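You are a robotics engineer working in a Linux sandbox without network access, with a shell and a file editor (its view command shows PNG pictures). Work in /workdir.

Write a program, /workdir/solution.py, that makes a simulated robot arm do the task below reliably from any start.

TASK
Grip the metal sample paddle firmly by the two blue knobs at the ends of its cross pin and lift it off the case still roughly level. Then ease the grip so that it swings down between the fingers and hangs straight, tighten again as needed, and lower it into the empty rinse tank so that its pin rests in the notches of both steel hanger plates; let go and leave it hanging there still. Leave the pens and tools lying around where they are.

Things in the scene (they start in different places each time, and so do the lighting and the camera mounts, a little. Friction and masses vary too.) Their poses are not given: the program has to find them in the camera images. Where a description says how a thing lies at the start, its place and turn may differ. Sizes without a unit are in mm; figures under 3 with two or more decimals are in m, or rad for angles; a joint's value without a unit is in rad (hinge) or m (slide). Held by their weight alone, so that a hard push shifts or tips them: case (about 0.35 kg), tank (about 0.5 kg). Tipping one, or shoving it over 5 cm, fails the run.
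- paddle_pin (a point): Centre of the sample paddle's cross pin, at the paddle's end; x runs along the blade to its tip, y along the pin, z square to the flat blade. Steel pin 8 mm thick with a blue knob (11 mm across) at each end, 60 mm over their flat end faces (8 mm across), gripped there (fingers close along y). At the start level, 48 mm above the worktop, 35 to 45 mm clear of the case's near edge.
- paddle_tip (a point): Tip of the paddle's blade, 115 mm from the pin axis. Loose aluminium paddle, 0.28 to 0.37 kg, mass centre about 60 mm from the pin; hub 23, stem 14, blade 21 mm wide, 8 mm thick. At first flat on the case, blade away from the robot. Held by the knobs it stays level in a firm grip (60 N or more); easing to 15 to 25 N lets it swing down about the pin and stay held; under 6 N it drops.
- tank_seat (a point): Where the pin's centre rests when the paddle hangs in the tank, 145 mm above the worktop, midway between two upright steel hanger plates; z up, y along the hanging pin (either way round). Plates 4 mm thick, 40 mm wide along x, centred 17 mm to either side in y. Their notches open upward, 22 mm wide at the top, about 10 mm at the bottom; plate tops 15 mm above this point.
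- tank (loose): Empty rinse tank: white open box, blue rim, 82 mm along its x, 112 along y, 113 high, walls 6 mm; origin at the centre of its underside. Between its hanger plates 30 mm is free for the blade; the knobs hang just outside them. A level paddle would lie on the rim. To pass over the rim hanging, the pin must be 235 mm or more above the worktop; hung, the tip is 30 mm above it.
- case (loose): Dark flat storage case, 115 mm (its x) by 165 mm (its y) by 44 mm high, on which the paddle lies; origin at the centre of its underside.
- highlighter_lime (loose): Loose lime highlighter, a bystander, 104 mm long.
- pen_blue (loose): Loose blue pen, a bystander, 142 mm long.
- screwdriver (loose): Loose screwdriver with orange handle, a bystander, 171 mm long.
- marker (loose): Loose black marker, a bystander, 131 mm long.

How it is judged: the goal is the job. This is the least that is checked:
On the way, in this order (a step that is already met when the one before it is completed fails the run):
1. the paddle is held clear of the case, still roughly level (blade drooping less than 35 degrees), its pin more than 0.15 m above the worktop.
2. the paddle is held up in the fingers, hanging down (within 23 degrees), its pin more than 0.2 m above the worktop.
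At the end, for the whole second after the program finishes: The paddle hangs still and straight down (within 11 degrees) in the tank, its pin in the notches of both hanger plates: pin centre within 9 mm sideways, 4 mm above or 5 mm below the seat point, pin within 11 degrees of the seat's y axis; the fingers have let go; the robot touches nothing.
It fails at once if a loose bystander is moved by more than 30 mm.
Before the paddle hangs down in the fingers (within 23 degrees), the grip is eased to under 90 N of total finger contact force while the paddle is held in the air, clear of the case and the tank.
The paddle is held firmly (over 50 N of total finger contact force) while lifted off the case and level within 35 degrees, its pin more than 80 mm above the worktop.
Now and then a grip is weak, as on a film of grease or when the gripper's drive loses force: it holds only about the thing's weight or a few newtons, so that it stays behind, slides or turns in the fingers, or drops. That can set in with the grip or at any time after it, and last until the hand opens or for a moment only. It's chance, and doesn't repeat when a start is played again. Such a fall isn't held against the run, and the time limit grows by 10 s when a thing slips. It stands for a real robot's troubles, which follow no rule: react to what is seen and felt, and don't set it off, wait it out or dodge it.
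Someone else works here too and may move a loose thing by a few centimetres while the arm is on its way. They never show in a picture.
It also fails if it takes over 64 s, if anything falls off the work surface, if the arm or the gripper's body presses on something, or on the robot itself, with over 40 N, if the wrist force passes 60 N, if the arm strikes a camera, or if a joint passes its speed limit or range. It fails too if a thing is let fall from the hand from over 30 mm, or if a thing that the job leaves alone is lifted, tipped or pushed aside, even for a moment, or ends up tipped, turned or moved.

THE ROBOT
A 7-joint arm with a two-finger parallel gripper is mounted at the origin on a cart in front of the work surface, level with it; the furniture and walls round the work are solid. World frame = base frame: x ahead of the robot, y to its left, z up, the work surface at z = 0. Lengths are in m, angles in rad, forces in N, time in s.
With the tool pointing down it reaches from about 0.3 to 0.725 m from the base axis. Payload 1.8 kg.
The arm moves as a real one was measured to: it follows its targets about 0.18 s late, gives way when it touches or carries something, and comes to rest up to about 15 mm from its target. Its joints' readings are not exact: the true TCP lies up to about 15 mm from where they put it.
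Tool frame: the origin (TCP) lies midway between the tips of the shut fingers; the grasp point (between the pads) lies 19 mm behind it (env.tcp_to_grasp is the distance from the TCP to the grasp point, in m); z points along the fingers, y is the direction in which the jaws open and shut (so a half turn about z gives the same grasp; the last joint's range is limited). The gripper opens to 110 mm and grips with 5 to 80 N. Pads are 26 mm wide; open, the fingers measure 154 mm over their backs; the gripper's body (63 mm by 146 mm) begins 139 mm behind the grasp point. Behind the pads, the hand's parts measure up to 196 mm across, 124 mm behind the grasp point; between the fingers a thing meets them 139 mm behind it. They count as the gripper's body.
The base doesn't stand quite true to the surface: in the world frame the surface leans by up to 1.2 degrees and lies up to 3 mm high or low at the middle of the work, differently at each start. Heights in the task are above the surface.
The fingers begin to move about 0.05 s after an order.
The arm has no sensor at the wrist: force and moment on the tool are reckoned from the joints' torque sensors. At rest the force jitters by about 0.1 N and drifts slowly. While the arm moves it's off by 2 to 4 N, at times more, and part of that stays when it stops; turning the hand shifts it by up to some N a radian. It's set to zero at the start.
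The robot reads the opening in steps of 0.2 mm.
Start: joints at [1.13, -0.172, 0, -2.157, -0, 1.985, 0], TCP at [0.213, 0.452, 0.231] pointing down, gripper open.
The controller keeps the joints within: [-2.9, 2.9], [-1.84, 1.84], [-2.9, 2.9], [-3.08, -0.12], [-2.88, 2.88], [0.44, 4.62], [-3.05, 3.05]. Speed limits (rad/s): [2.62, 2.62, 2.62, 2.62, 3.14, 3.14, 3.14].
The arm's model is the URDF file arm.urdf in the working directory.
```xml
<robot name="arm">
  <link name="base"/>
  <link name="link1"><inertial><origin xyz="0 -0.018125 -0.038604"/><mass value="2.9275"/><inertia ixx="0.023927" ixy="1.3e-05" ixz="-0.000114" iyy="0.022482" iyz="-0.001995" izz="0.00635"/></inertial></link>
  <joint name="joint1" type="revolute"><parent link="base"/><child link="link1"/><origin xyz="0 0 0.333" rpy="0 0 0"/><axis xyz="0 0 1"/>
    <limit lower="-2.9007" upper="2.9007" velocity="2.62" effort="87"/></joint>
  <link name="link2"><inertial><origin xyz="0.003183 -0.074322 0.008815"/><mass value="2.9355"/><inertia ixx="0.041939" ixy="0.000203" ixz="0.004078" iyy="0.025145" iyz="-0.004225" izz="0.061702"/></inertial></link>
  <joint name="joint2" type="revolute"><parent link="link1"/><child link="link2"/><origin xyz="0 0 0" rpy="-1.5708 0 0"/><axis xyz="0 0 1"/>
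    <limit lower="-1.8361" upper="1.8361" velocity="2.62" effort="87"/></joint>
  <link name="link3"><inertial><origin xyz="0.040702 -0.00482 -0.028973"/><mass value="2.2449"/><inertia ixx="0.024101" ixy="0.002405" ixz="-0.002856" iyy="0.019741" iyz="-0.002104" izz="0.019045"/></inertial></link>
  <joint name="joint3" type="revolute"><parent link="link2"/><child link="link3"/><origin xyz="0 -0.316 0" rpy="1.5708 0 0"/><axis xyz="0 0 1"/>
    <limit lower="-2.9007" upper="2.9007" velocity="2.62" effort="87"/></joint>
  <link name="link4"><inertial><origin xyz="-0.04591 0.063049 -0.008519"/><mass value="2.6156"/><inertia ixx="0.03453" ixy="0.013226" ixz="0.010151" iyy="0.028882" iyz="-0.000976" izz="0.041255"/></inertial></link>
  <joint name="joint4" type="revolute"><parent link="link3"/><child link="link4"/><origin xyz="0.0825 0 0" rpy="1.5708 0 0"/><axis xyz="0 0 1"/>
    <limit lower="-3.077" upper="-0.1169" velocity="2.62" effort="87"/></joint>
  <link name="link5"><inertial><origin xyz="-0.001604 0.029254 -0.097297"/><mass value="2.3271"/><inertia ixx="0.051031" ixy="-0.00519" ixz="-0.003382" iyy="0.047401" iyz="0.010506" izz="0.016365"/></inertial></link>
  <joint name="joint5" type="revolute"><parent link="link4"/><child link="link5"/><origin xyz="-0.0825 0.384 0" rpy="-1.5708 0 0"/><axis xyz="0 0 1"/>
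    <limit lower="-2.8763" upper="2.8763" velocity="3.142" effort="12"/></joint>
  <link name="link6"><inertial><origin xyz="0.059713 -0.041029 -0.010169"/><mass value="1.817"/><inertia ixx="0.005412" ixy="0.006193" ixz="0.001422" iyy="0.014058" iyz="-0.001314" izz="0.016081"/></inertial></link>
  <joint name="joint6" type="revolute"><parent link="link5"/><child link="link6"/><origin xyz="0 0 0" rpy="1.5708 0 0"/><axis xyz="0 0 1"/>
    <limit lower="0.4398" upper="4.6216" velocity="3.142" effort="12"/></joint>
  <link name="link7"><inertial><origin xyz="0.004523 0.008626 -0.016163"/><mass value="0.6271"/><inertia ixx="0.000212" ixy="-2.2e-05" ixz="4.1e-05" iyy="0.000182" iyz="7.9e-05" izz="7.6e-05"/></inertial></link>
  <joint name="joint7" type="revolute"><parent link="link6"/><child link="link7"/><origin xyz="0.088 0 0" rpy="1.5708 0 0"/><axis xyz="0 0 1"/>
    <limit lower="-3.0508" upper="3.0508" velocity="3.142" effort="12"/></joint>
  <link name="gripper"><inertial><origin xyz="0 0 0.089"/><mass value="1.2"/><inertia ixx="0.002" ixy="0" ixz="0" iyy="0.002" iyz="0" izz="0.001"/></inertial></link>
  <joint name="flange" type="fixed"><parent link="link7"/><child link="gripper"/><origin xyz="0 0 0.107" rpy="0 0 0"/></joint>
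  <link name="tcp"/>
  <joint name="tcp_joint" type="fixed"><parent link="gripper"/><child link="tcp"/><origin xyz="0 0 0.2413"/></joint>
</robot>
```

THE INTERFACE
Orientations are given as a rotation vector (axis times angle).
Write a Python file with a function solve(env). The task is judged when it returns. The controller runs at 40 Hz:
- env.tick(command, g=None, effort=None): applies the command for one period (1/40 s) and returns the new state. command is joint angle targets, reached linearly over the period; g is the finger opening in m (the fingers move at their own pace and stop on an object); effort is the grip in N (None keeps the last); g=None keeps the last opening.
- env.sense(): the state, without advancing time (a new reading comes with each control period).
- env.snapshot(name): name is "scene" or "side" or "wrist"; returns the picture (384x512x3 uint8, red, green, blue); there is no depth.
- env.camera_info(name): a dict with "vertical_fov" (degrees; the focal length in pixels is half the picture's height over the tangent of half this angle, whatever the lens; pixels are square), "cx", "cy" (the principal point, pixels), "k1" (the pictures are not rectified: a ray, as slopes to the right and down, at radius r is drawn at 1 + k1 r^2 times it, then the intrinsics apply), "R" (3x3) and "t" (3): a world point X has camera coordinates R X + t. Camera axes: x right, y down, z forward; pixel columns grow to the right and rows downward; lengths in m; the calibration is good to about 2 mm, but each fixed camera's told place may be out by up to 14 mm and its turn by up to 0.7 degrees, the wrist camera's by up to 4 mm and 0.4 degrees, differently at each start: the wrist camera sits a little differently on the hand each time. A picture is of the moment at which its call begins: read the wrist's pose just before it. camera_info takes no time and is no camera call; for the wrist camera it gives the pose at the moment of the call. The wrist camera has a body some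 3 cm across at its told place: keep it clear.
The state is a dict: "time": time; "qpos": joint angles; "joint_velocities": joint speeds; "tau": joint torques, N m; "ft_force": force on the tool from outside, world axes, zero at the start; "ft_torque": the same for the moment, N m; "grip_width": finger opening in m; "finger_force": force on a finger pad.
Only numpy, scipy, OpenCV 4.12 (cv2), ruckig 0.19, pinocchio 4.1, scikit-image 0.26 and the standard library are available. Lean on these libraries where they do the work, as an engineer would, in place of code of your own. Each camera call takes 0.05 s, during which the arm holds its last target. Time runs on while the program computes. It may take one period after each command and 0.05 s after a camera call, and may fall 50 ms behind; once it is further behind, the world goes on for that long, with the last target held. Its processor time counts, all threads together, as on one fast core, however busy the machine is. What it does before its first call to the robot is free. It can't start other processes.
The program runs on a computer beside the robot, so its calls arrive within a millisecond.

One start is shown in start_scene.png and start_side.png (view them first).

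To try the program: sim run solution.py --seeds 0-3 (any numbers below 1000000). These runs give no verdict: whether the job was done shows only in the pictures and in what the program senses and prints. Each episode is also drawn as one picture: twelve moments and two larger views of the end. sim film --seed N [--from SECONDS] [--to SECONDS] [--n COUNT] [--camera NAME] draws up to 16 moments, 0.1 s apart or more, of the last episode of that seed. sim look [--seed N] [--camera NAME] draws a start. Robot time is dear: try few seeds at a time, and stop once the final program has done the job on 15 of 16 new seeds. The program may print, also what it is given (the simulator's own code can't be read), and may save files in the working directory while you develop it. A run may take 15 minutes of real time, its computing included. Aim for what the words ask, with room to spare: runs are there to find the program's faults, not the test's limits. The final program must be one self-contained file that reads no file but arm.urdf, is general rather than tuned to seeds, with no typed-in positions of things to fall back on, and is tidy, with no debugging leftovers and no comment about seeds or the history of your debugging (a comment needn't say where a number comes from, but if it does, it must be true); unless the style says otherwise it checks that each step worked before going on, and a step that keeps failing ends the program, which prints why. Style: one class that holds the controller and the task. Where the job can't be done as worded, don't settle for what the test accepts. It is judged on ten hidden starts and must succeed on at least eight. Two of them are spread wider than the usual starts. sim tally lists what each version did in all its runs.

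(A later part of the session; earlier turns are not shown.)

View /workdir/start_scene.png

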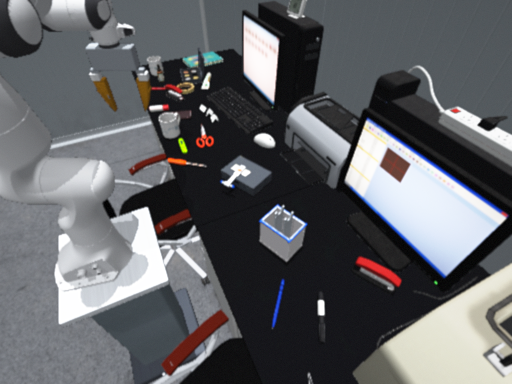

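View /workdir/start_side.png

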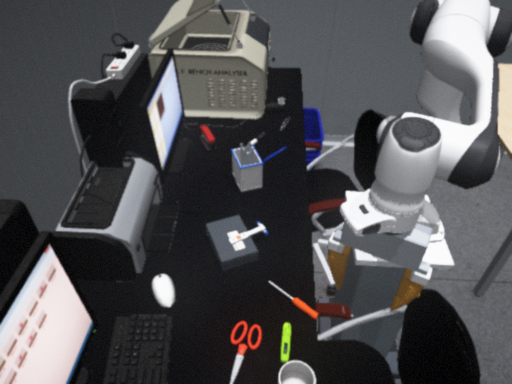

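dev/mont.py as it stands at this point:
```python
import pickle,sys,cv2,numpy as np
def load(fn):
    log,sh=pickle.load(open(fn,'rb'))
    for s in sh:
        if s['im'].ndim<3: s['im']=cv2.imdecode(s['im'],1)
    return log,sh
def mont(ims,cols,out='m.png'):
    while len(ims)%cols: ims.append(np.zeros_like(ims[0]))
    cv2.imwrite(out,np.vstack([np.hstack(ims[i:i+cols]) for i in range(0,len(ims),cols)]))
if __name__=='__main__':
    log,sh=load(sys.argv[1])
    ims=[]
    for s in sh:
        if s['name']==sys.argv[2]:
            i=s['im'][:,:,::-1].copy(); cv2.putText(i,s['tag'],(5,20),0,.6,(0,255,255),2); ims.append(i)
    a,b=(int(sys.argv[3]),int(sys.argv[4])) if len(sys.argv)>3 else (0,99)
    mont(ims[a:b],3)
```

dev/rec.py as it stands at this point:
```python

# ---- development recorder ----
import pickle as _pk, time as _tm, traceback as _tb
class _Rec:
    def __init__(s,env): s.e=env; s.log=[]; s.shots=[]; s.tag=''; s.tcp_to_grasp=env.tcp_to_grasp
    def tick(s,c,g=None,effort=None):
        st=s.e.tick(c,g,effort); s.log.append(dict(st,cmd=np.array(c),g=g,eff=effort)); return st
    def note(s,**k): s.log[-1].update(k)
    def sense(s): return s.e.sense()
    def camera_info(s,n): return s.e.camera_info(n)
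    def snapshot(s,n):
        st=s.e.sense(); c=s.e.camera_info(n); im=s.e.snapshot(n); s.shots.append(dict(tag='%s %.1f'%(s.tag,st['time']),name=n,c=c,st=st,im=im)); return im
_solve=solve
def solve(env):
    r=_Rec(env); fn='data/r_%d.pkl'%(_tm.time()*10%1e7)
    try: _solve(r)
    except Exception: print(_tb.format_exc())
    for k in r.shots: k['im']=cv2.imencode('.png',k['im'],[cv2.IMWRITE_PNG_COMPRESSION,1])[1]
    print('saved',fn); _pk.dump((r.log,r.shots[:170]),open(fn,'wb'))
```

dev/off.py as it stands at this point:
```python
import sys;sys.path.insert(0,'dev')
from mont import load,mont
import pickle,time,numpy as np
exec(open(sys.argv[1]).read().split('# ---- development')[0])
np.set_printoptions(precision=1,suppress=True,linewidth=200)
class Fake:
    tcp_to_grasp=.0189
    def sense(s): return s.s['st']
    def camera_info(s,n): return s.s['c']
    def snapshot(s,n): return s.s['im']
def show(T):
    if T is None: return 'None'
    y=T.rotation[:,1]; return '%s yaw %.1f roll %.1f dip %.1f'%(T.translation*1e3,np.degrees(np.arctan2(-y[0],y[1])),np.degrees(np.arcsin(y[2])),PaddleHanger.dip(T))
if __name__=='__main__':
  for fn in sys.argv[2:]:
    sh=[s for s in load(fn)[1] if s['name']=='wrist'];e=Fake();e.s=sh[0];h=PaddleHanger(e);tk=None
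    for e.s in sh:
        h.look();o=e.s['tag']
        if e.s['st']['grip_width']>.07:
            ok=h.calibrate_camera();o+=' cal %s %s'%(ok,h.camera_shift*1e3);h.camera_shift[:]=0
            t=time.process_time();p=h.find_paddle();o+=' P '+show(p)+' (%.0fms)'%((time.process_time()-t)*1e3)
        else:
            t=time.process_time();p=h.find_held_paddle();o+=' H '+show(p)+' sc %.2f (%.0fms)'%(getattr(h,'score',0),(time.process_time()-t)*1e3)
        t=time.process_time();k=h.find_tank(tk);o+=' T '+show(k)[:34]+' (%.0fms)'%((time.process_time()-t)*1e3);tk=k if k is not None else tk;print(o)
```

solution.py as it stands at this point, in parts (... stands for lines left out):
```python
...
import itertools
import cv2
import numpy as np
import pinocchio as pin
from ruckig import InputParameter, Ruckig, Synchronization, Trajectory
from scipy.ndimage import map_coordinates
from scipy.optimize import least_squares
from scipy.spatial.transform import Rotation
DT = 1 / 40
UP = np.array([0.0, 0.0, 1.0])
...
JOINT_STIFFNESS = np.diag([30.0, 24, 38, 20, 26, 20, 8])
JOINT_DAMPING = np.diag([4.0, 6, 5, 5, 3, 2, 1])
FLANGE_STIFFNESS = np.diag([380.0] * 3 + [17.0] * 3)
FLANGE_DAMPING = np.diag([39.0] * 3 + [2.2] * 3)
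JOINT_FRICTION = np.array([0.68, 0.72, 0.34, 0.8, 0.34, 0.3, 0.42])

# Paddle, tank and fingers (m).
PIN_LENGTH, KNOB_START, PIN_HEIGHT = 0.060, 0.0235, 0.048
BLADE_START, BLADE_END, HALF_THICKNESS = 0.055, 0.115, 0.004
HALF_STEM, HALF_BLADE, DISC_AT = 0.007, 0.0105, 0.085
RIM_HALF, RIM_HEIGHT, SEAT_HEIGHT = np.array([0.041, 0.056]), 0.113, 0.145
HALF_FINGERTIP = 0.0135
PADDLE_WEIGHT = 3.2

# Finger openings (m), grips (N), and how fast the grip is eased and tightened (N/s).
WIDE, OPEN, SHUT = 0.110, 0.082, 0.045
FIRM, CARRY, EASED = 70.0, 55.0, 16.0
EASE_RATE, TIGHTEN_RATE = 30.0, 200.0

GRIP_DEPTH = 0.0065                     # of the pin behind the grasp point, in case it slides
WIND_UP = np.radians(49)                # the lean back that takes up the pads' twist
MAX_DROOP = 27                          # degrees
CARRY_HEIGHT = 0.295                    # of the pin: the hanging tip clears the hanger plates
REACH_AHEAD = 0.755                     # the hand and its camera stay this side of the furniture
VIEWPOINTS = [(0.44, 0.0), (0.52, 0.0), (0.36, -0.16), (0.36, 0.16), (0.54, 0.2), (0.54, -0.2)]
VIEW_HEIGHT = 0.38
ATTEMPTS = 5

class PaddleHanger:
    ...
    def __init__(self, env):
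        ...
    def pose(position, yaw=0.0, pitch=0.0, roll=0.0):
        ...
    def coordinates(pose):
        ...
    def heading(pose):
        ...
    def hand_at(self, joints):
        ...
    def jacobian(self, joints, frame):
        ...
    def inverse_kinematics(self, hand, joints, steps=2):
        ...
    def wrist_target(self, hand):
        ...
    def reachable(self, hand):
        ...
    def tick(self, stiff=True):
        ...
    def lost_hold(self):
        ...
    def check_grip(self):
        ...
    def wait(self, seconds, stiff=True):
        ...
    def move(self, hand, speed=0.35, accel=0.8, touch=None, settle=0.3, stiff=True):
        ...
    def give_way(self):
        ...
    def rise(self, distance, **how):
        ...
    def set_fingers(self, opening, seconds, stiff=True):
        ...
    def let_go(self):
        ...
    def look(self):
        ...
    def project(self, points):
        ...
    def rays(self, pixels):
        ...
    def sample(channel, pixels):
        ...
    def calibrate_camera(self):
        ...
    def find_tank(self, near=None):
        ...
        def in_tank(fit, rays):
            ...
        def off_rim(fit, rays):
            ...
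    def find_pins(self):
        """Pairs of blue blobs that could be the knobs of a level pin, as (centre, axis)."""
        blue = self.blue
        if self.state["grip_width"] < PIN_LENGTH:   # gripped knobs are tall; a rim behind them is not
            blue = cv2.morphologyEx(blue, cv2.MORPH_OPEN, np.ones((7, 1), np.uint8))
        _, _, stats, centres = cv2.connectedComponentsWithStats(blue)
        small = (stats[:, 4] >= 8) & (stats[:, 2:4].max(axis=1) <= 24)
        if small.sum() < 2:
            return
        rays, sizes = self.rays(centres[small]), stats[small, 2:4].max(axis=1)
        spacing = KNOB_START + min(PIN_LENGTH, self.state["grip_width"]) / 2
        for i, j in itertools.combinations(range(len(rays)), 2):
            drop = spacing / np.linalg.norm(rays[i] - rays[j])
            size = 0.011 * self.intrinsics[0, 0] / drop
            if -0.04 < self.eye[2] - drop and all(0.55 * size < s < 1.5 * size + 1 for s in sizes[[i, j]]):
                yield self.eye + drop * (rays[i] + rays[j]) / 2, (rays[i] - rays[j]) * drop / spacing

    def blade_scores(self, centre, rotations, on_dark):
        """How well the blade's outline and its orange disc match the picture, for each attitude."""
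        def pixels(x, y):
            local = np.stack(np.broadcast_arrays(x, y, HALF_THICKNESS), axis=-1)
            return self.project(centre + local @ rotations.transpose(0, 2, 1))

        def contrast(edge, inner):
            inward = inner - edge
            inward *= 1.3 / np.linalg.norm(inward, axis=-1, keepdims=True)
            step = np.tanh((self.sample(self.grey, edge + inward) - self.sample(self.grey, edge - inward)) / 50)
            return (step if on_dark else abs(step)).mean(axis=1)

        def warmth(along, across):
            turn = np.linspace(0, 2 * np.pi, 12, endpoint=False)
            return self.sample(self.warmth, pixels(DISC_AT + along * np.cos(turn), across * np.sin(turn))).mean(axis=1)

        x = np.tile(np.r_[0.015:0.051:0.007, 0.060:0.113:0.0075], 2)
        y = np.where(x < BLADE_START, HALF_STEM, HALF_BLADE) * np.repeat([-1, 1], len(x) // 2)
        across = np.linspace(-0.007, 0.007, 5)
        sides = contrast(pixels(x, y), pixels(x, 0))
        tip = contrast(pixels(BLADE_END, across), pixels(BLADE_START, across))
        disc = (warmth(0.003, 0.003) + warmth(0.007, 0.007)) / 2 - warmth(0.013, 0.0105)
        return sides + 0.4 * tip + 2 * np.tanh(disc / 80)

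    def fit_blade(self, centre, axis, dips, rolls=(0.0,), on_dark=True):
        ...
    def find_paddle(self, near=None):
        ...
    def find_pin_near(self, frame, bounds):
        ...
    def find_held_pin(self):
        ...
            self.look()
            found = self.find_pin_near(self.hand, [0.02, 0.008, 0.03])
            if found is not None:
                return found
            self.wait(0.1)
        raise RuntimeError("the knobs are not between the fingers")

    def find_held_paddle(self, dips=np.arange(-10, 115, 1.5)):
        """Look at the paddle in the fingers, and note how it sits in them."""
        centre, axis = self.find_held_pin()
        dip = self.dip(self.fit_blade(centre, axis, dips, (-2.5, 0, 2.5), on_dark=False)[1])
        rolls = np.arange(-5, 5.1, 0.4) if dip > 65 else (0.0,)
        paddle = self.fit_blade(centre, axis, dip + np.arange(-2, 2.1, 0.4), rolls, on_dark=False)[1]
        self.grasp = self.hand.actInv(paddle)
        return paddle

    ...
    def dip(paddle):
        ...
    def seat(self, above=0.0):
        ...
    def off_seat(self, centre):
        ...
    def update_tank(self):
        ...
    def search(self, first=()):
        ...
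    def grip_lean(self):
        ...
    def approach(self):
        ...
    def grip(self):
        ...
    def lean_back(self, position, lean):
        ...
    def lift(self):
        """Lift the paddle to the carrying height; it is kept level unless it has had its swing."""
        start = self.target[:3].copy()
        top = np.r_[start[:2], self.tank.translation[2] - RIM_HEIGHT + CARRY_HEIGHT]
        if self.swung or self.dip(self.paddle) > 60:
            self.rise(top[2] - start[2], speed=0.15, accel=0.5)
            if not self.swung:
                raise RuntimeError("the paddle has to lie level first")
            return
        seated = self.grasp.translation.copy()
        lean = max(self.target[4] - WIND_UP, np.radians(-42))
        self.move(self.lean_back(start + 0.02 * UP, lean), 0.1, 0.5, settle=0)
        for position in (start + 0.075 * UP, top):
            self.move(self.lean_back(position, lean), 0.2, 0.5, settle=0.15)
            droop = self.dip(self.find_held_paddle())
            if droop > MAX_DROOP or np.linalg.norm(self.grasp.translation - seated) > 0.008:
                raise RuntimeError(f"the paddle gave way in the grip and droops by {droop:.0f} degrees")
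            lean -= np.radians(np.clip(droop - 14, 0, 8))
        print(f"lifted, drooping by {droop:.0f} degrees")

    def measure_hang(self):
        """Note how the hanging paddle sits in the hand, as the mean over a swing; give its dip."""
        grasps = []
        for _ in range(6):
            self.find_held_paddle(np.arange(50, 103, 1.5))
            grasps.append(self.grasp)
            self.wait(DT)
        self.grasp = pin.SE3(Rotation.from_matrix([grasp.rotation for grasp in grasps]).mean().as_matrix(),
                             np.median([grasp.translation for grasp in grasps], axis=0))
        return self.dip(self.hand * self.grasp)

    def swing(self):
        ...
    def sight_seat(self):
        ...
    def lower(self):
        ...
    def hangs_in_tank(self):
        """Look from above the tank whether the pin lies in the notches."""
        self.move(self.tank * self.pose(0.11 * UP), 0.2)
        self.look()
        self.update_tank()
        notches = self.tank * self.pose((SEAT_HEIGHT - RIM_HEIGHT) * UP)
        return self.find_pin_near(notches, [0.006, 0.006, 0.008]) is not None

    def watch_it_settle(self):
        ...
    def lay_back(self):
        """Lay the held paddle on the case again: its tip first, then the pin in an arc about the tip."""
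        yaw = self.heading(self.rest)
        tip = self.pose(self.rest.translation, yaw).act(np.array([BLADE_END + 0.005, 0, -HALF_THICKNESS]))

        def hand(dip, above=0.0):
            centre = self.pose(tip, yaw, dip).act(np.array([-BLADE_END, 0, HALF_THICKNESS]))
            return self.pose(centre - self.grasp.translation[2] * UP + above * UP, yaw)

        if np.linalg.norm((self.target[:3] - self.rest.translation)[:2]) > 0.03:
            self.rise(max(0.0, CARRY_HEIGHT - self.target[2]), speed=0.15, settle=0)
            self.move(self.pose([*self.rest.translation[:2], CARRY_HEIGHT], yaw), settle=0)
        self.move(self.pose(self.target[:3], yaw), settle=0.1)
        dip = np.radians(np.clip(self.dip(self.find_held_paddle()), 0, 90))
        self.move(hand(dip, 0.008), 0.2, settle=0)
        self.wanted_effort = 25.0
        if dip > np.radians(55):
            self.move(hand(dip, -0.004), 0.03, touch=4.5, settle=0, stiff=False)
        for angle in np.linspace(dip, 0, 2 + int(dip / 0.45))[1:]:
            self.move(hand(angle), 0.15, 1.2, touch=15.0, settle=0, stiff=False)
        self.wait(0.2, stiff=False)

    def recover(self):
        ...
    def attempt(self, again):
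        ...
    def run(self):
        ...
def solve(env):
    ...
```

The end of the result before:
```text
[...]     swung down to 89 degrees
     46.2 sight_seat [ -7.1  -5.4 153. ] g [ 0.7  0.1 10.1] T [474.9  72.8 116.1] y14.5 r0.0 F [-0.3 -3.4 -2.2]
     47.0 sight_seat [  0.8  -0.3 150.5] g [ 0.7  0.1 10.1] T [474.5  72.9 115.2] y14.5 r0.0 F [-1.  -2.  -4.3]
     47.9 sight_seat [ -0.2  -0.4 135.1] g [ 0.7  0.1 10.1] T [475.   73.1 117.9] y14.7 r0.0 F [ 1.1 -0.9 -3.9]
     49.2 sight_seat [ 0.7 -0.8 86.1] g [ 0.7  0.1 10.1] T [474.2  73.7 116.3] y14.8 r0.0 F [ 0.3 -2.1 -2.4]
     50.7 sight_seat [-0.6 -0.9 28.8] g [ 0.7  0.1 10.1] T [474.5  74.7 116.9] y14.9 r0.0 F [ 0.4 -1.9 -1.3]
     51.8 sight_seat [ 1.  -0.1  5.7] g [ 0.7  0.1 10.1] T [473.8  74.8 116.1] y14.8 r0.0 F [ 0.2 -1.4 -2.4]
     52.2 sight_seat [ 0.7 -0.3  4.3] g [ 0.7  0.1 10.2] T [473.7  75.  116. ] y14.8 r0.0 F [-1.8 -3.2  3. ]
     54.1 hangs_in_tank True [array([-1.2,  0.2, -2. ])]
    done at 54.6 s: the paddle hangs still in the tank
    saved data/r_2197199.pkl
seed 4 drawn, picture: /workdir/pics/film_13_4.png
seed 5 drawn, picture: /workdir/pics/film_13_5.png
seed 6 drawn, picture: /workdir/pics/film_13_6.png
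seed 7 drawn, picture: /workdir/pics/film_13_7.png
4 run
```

```bash
cd /workdir; python3 - <<'E'
exec(open('dev/ed.py').read())
rep("PIN_LENGTH, KNOB_START, PIN_HEIGHT = 0.060, 0.0235, 0.048","PIN_LENGTH, KNOB_SPACING, KNOB_GAP = 0.060, 0.0531, 0.0482")
cut("        blue = self.blue\n","    def blade_scores",'''        blue, spacing = self.blue, KNOB_SPACING
        if self.state["grip_width"] < PIN_LENGTH:
            # Gripped knobs sink into the pads: what shows is a tall sliver, unlike a rim behind it.
            blue = cv2.morphologyEx(blue, cv2.MORPH_OPEN, np.ones((7, 1), np.uint8))
            spacing = (KNOB_GAP + self.state["grip_width"]) / 2
        _, _, stats, centres = cv2.connectedComponentsWithStats(blue)
        small = (stats[:, 4] >= 8) & (stats[:, 2:4].max(axis=1) <= 24)
        if small.sum() < 2:
            return
        rays, sizes = self.rays(centres[small]), stats[small, 2:4].max(axis=1)
        for i, j in itertools.combinations(range(len(rays)), 2):
            drop = spacing / np.linalg.norm(rays[i] - rays[j])
            sight = drop * (rays[i] + rays[j]) / 2
            size = 0.011 * self.intrinsics[0, 0] / (self.view[2] @ sight)
            if -0.04 < self.eye[2] - drop and all(0.5 * size < s < 1.5 * size + 1 for s in sizes[[i, j]]):
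                yield self.eye + sight, (rays[i] - rays[j]) * drop / spacing

''')
rep("FIRM, CARRY, EASED = 70.0,","FIRM, CARRY, EASED = 74.0,")
rep("np.radians(49) ","np.radians(53) ")
rep("[0.006, 0.006, 0.008]","[0.007, 0.006, 0.011]")
rep("dips=np.arange(-10, 115, 1.5)","dips=np.arange(-10, 115, 1.5)")
cut("        start = self.target[:3].copy()\n        top","    def measure_hang",'''        start = self.target[:3].copy()
        height = self.tank.translation[2] - RIM_HEIGHT + CARRY_HEIGHT - start[2]
        if self.swung or self.dip(self.paddle) > 60:
            self.rise(height, speed=0.15, accel=0.5)
            if not self.swung:
                raise RuntimeError("the paddle has to lie level first")
            return
        seated = self.grasp.translation.copy()
        lean = max(self.target[4] - WIND_UP, np.radians(-42))
        self.move(self.lean_back(start + 0.02 * UP, lean), 0.1, 0.5, settle=0)
        radius = np.linalg.norm(start[:2])      # near the base the arm needs room to lean back
        start[:2] *= 1 + np.clip(0.46 - radius, 0, 0.05) / radius
        for position in (start + 0.075 * UP, start + height * UP):
            self.move(self.lean_back(position, lean), 0.2, 0.5, settle=0.15)
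            droop = self.dip(self.find_held_paddle())
            if droop > MAX_DROOP or np.linalg.norm(self.grasp.translation - seated) > 0.008:
                raise RuntimeError(f"the paddle gave way in the grip and droops by {droop:.0f} degrees")
            lean -= np.radians(np.clip(droop - 14, 0, 8))
        print(f"lifted, drooping by {droop:.0f} degrees")

''')
rep("MAX_DROOP = 27 ","MAX_DROOP = 29 ")
rep("[:2]) > 0.03:\n            self.rise(max","[:2]) > 0.06:\n            self.rise(max")
save()
s=open('dev/rec.py').read().replace("fn='data/r_%d.pkl'%(_tm.time()*10%1e7)","fn='data/r_%d_%d.pkl'%(_tm.time()%1e5,int(env.camera_info('scene')['cx']*1000)%1000)")
s=s.replace("        st=s.e.tick(c,g,effort);","        if 'FAULT' in globals(): effort=FAULT(s,g,effort)\n        st=s.e.tick(c,g,effort)\n        if getattr(s,'fake',0): st=dict(st,finger_force=st['finger_force']*s.fake)\n        pass;")
open('dev/rec.py','w').write(s)
E
cat > dev/fault.py <<'E'
# weakens the commanded grip once: (phase, delay, force, duration)
def FAULT(r,g,effort):
    phase,delay,force,dur=CASE; t=r.e.sense()['time']; r.fake=0
    if getattr(r,'phase','')==phase and not hasattr(r,'t0'): r.t0=t+delay
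    if hasattr(r,'t0') and t>=r.t0 and not getattr(r,'over',0):
        if not hasattr(r,'said'): r.said=1; print(' FAULT at %.1f'%t,CASE)
        if t>r.t0+dur or g>.07: r.over=1; return effort
        if force==0:
            r.drop=1
        return min(effort,max(force,5))
    return effort
E
python3 - <<'E'
s=open('/workdir/dev/rec.py').read().replace("        st=s.e.tick(c,g,effort)\n","        if getattr(s,'drop',0): s.drop=0; g=.066\n        st=s.e.tick(c,g,effort)\n")
open('/workdir/dev/rec.py','w').write(s)
E
cat > dev/f.sh <<'E'
#!/bin/bash
# usage: f.sh seed "case"
cd /workdir; (cat solution.py dev/trace.py; echo "CASE=$2"; cat dev/fault.py dev/rec.py) > dev/runf.py; sim run dev/runf.py --seeds $1 | grep -v "sight_seat\|calibrate\|grip_lean\|drawn"
E
chmod +x dev/f.sh; dev/f.sh 8 "('lift',0,7,99)"; dev/f.sh 9 "('lift',3.4,7,99)"; dev/f.sh 10 "('swing',2.5,0,.3)"
```

```text
seed 8: stopped at 64.00 s: out of time (64.0 s, 0.25 s of it while the program computed)
  peaks (forces smoothed over 0.04 s; joint_speed as a share of its limit): {'wrist_N': 9.43, 'joint_speed': 0.69}; upsets: ['tank was moved 16 mm at 51.3 s']
  printed:
     2.0 search [502.  164.6  56.1] y10.7 r-0.0 d4.0 T [ 546.8 -292.8  121.6] y-6.4 r0.0 d0.0
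     5.8 approach [498.5 171.2  47.9] y9.8 r0.0 d4.0 in hand [-0.3  0.9  7.1] y-0.1 r0.1 d-15.9
     6.6 grip [-0.7  0.6  6.1] y0.7 r-0.2 d-19.8
     FAULT at 6.6 ('lift', 0, 7, 99)
    at 8.8 s: the paddle slipped out of the fingers
     12.6 search [575.  168.9  81.5] y-73.9 r0.0 d42.0 T [ 546.8 -292.8  121.6] y-6.4 r0.0 d0.0
     17.6 approach [572.7 173.   83. ] y-74.2 r-0.0 d42.0 in hand [-0.1 -0.4  7.9] y0.2 r-0.0 d42.0
     18.4 grip [-0.7  0.6  6. ] y-0.1 r-0.0 d41.7
    at 21.2 s: the paddle gave way in the grip and droops by 40 degrees
     31.5 search [507.2 167.8  52.3] y10.3 r-0.0 d2.0 T [ 547.7 -282.8  127.7] y-6.5 r0.0 d0.0
     35.4 approach [503.  170.1  47.9] y9.2 r0.0 d4.0 in hand [-0.6  0.9  6. ] y0.0 r0.0 d-15.9
     36.1 grip [-1.1  0.5  5. ] y0.4 r-0.1 d-20.1
    lifted, drooping by 0 degrees
     40.9 lift [-1.1  0.5  5. ] y0.3 r0.3 d33.4 lean -33
     45.1 measure_hang [-1.3  0.5  4.2] y0.5 r-1.8 d89.2 e55
    swung down to 89 degrees
     62.9 hangs_in_tank True [array([-0.3, -0.7,  0.9])]
    done at 63.8 s: the paddle hangs still in the tank
    saved data/r_19819_517.pkl
1 run
seed 9: ran (56.18 s, 0.76 s of it while the program computed)
  peaks (forces smoothed over 0.04 s; joint_speed as a share of its limit): {'wrist_N': 12.56, 'joint_speed': 0.6}; upsets: ['tank was moved 22 mm at 41.6 s']
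  printed:
     2.0 search [ 545.  -214.8   55.4] y4.3 r0.0 d-0.0 T [551.  204.6 110.2] y19.1 r0.0 d-0.0
     5.9 approach [ 538.7 -214.5   49.1] y3.7 r0.0 d-0.0 in hand [-0.3  0.5  7.2] y-0.3 r0.1 d-15.9
     6.7 grip [-1.2  0.4  4. ] y0.3 r-0.1 d-8.4
     FAULT at 10.1 ('lift', 3.4, 7, 99)
    at 11.4 s: the paddle gave way in the grip and droops by 81 degrees
     20.8 search [ 536.8 -220.4   53. ] y2.6 r0.0 d4.0 T [547.9 200.9 104.4] y19.2 r0.0 d-0.0
     24.6 approach [ 532.7 -215.8   48.8] y2.2 r0.0 d-0.0 in hand [-0.6  0.6  6.9] y-0.2 r0.1 d-15.9
     25.4 grip [-1.7  0.5  4.1] y0.1 r-0.0 d0.6
    lifted, drooping by 10 degrees
     30.0 lift [-1.4  0.5  4.3] y-0.2 r-0.4 d46.8 lean -37
     34.2 measure_hang [-1.3  0.3  4.6] y-0.5 r-2.2 d91.3 e55
    swung down to 91 degrees
     53.3 hangs_in_tank True [array([ 1.3, -0.4,  2.2])]
    done at 54.1 s: the paddle hangs still in the tank
    saved data/r_19883_517.pkl
1 run
seed 10: ran (44.87 s, 0.39 s of it while the program computed)
  peaks (forces smoothed over 0.04 s; joint_speed as a share of its limit): {'wrist_N': 11.94, 'joint_speed': 0.57}
  printed:
     2.0 search [451.5 257.5  60.7] y-11.1 r0.0 d0.0 T [ 527.8 -171.4  118.2] y15.6 r0.0 d-0.0
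     6.0 approach [448.5 263.9  53.5] y-10.6 r-0.0 d6.0 in hand [-0.6  0.1  6.9] y0.2 r-0.1 d-9.9
     6.8 grip [-1.   0.2  5.7] y0.5 r-0.2 d-10.6
    lifted, drooping by 10 degrees
     11.5 lift [-1.4  0.2  5.5] y0.3 r0.5 d46.4 lean -37
     FAULT at 14.0 ('swing', 2.5, 0, 0.3)
    at 14.7 s: the paddle slipped out of the fingers
     17.4 search [326.3 288.1   1.3] y-10.7 r0.0 d6.0 T [ 529.3 -165.6  116.9] y15.4 r0.0 d-0.0
       w/ff 82.0/1 82.0/2 82.0/3 82.0/5 82.0/6 82.0/5 82.0/5 82.0/5 82.0/5 82.0/4 82.0/2 82.0/1 82.0/0 82.0/0 82.0/0 82.0/0 82.0/1 82.0/1 82.0/1 82.0/1
    at 22.2 s: the paddle is no longer where it was seen
     25.7 search [328.8 290.3   6.5] y-14.1 r0.0 d-2.0 T [ 529.3 -165.6  116.9] y15.4 r0.0 d-0.0
       w/ff 82.0/0 82.0/0 82.0/0 82.0/0 82.0/0 82.0/0 82.0/0 82.0/0 82.0/0 82.0/0 82.0/0 82.0/0 82.0/0 82.0/0 82.0/0 82.0/0 82.0/0 82.0/0 82.0/0 82.0/0
    at 28.5 s: the paddle is no longer where it was seen
     32.0 search [328.4 290.6   1. ] y-14.6 r-0.0 d-2.0 T [ 529.3 -165.6  116.9] y15.4 r0.0 d-0.0
       w/ff 82.0/0 82.0/0 82.0/0 82.0/0 82.0/0 82.0/0 82.0/0 82.0/0 82.0/0 82.0/0 82.0/0 82.0/0 82.0/0 82.0/0 82.0/0 82.0/0 82.0/0 82.0/0 82.0/0 82.0/0
    at 34.8 s: the paddle is no longer where it was seen
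     38.3 search [328.6 290.6   2.4] y-14.8 r0.0 d-2.0 T [ 529.3 -165.6  116.9] y15.4 r0.0 d-0.0
       w/ff 82.0/2 82.0/4 82.0/6 82.0/6 82.0/6 82.0/6 82.0/6 82.0/6 82.0/5 82.0/4 82.0/2 82.0/1 82.0/0 82.0/0 82.0/0 82.0/0 82.0/1 82.0/2 82.0/2 82.0/1
    at 43.2 s: the paddle is no longer where it was seen
    giving up after 5 attempts
    saved data/r_19947_517.pkl
1 run
```

```bash
cd /workdir; sed -i 's/| grep -v "sight_seat\\|calibrate/| grep -v "calibrate/' dev/f.sh; python3 - <<'E'
import sys;sys.path.insert(0,'dev')
from mont import *
def crop(s,box=(166,140,346,275),k=2.1):
    i=cv2.resize(s['im'][box[1]:box[3],box[0]:box[2],::-1],None,fx=k,fy=k,interpolation=cv2.INTER_CUBIC);cv2.putText(i,s['tag'],(3,14),0,.5,(0,0,255),2);return i
ims=[]
for f in ('data/r_19819_517.pkl','data/r_19883_517.pkl'):
    log,sh=load(f); ims+=[crop(s) for s in sh if s['tag'].startswith('sight')]
mont(ims,5)
log,sh=load('data/r_19947_517.pkl')
mont([crop(s,(0,0,512,384),1) for s in sh if s['st']['time']>15][:9],3,'m2.png')
E
```

View /workdir/m.png

View /workdir/m2.png

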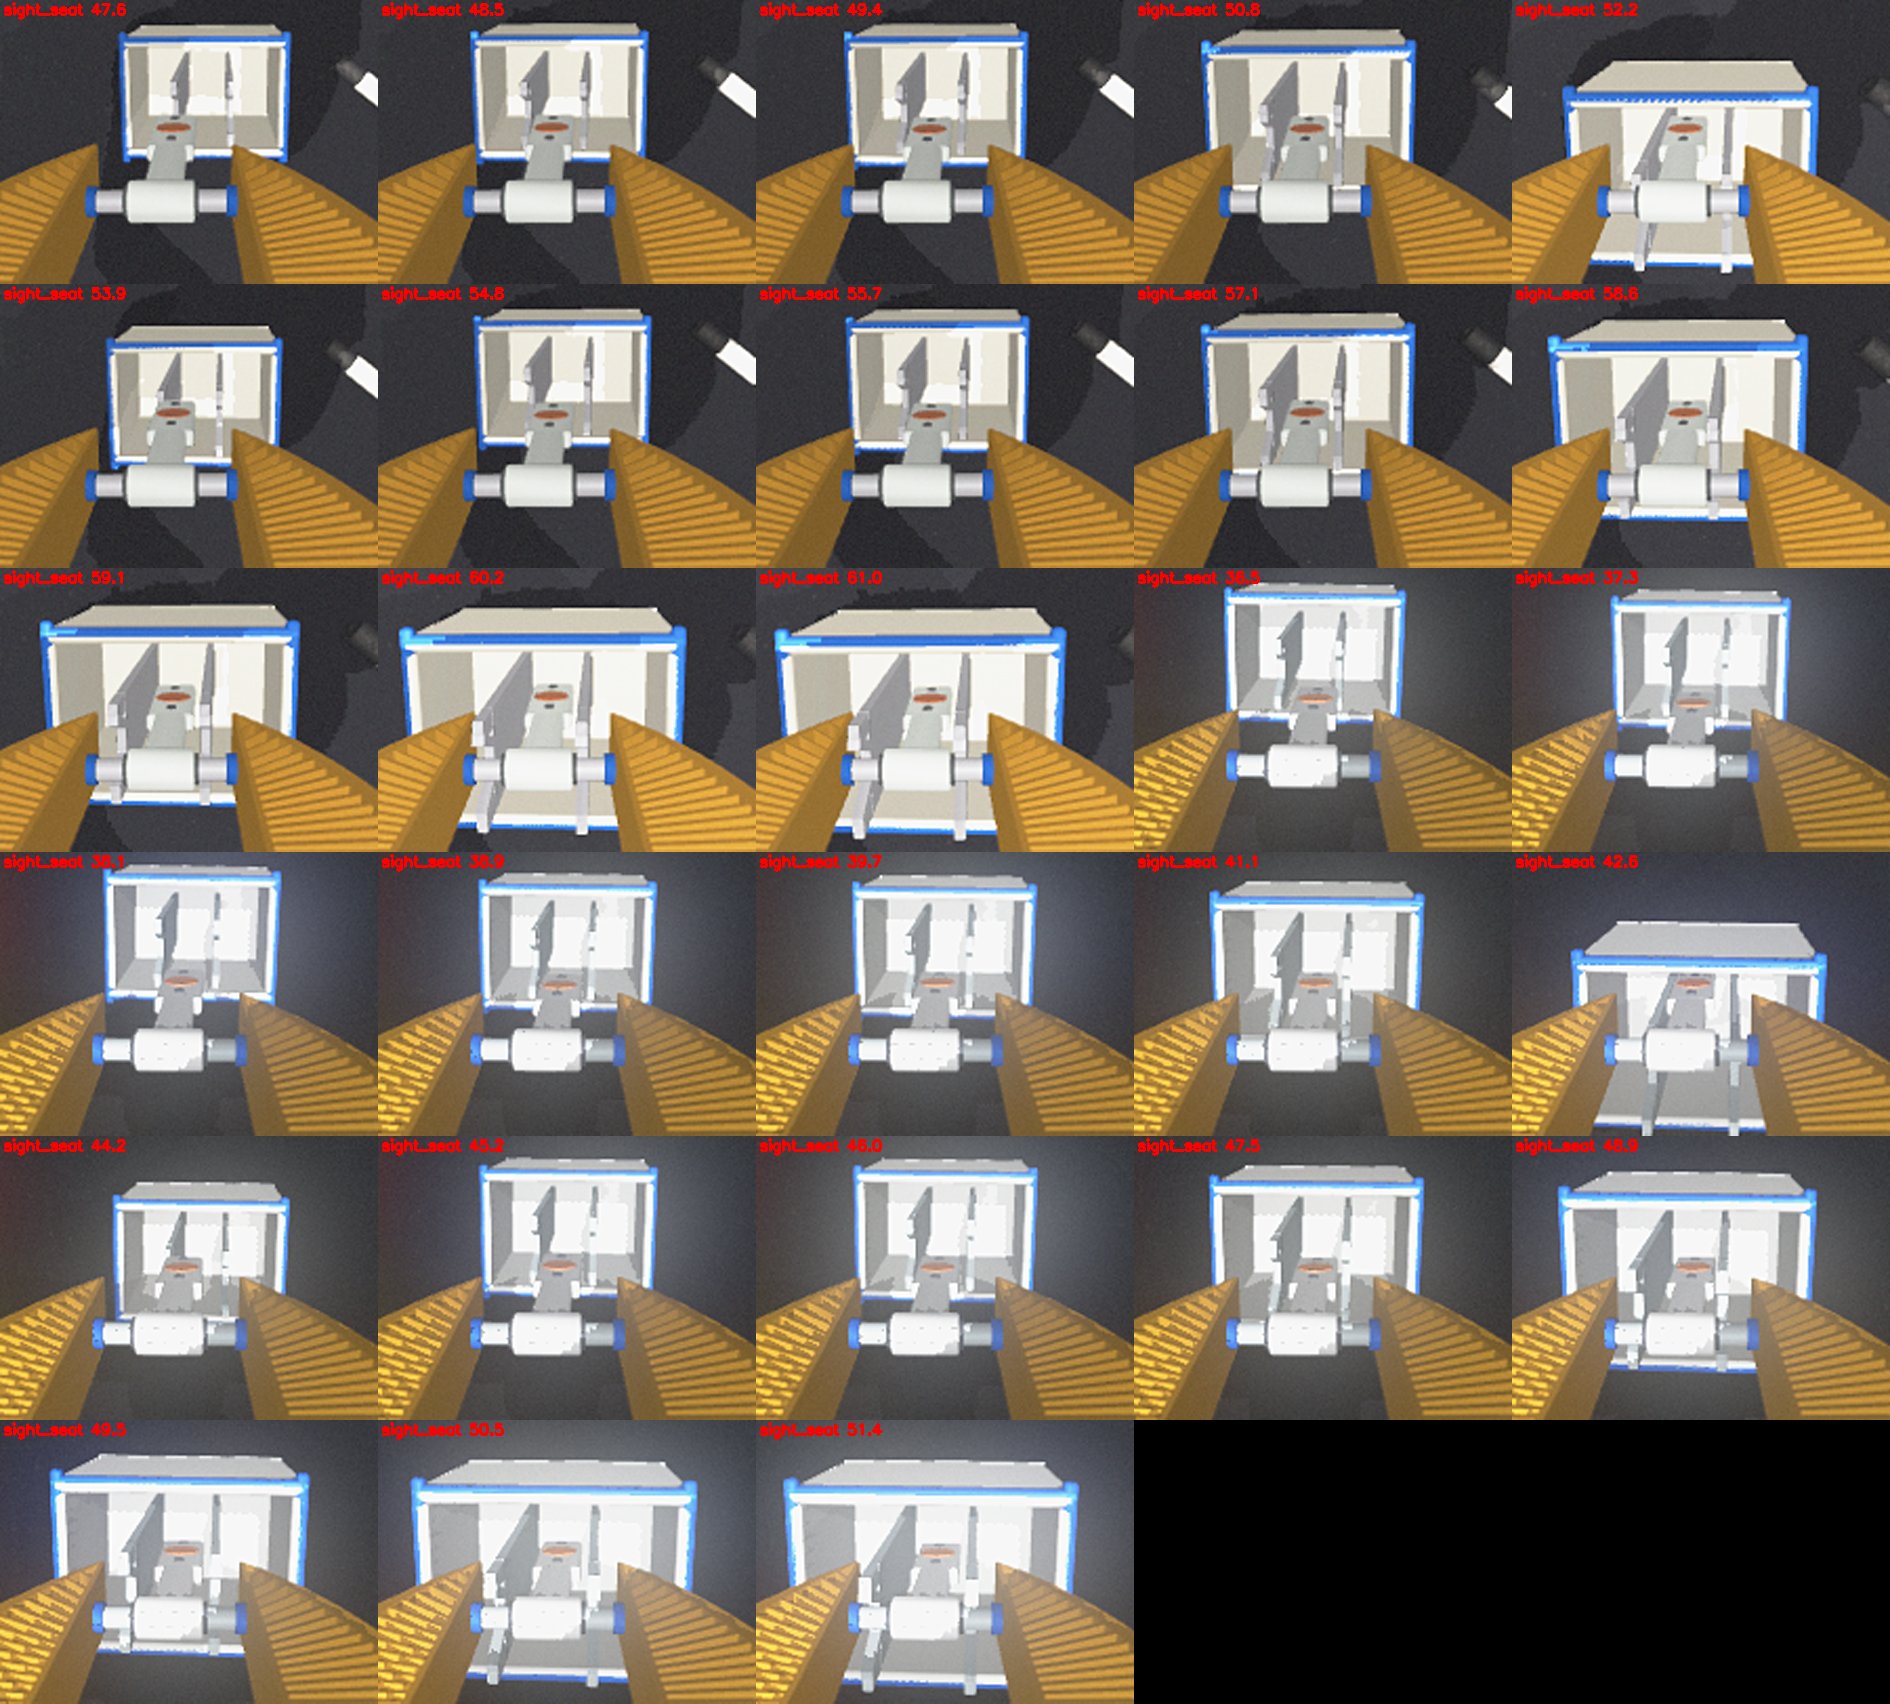

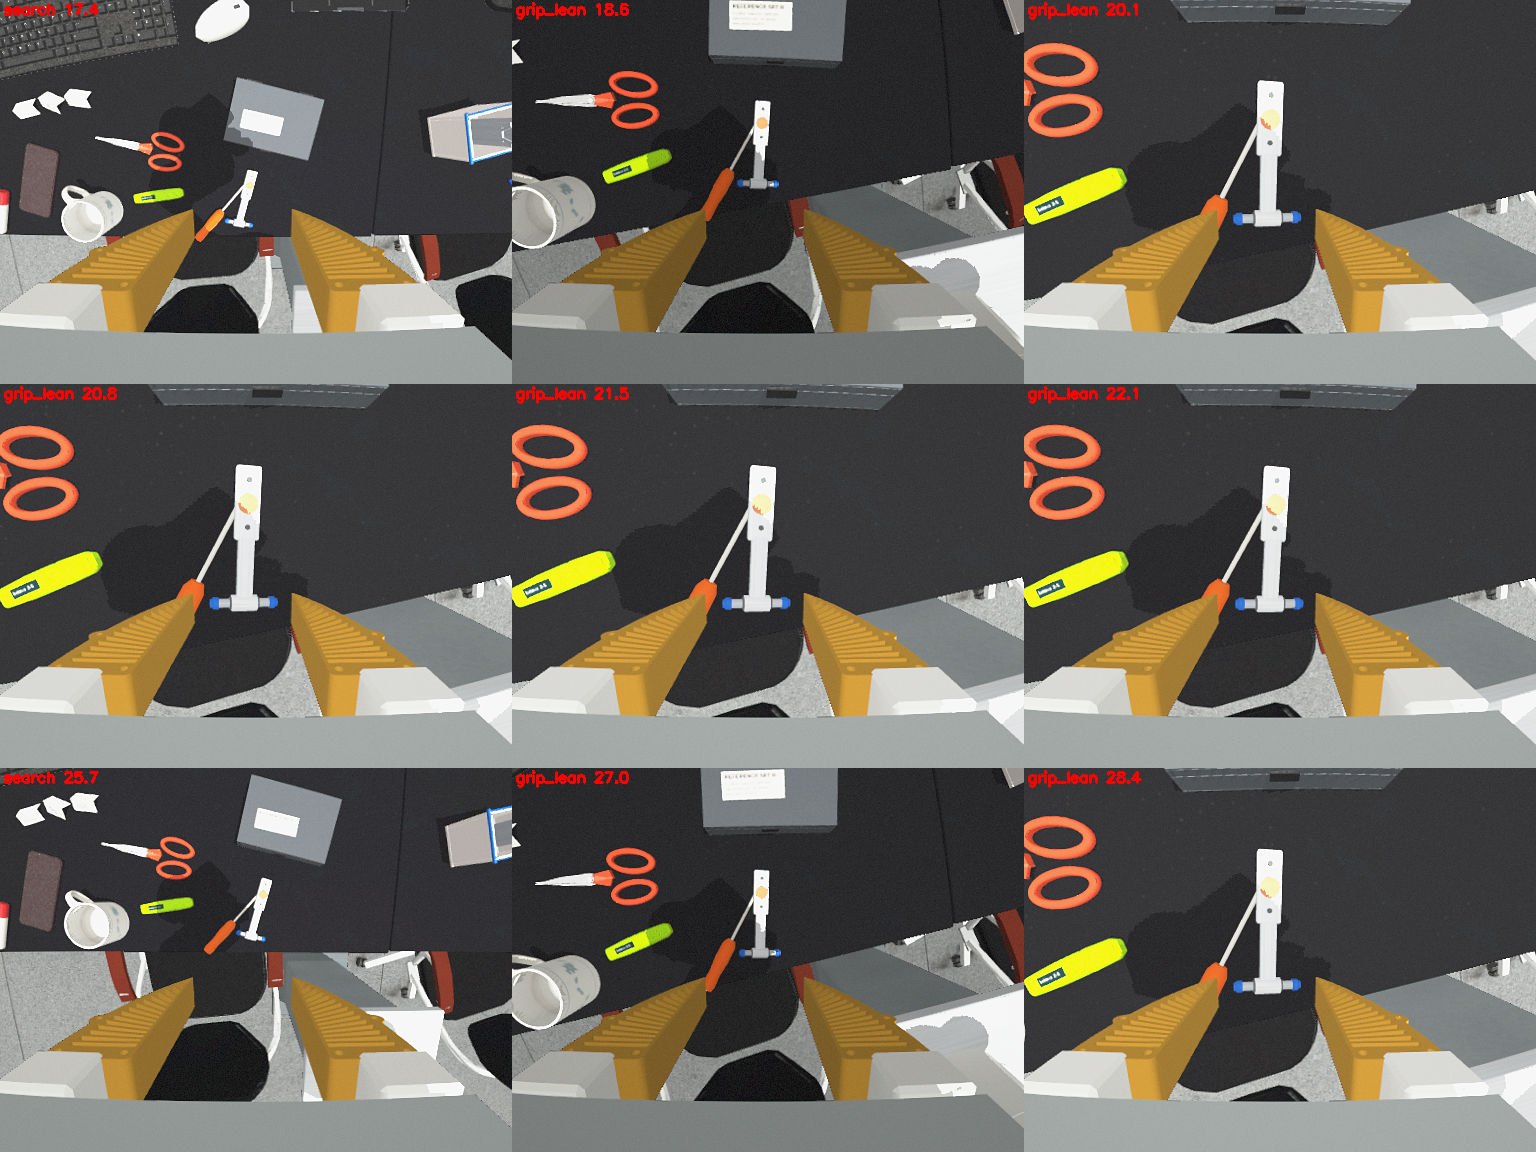

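```bash
cd /workdir; sim film --seed 8 --from 7.6 --to 9.5 --n 16 --camera wrist | tee /tmp/o; cp $(sed 's/picture: //' /tmp/o) m.png; cat > dev/dbg.py <<'E'
import sys;sys.argv=['','solution.py']+sys.argv[1:]
exec(open('dev/off.py').read().split("if __name__")[0])
log,sh=load(sys.argv[2]);e=Fake();e.s=sh[0];h=PaddleHanger(e);h.look();h.calibrate_camera()
for e.s in sh:
    if any(abs(e.s['st']['time']-float(t))<.06 for t in sys.argv[3:]):
        h.look();print(e.s['tag']);n,l,st,ce=cv2.connectedComponentsWithStats(h.blue);print(st[st[:,4]>3])
        for c,a in h.find_pins():
            for sd in (1,-1): sc,T=h.fit_blade(c,sd*a,np.arange(-30,91,2.));print('  ',round(sc,2),show(T))
E
python3 dev/dbg.py data/r_19947_517.pkl 21.5 22.1 28.4
```

View /workdir/m.png

```text
picture: /workdir/pics/part_5_8.png
grip_lean 21.5
[[     0      0    512    384 196259]
 [    11    196     29     18    132]
 [   210    213     10     13    118]
 [   268    213     11     12     99]]
   0.93 [325.7 291.7  12.8] yaw -11.4 roll 0.0 dip 84.0
   0.44 [325.7 291.7  12.8] yaw 168.6 roll 0.0 dip 68.0
grip_lean 22.1
[[     0      0    512    384 196252]
 [    12    196     29     18    130]
 [   211    213     10     14    121]
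 [   269    213     11     13    105]]
   0.9 [325.4 291.8  12.5] yaw -11.6 roll 0.0 dip 88.0
   0.58 [325.4 291.8  12.5] yaw 168.4 roll 0.0 dip 90.0
grip_lean 28.4
[[     0      0    512    384 196269]
 [    13    200     28     19    116]
 [   266    210     11     13    103]
 [   209    212     10     13    117]]
   0.56 [325.8 291.9  13.2] yaw 168.5 roll -0.0 dip 70.0
   0.97 [325.8 291.9  13.2] yaw -11.5 roll 0.0 dip 72.0
```

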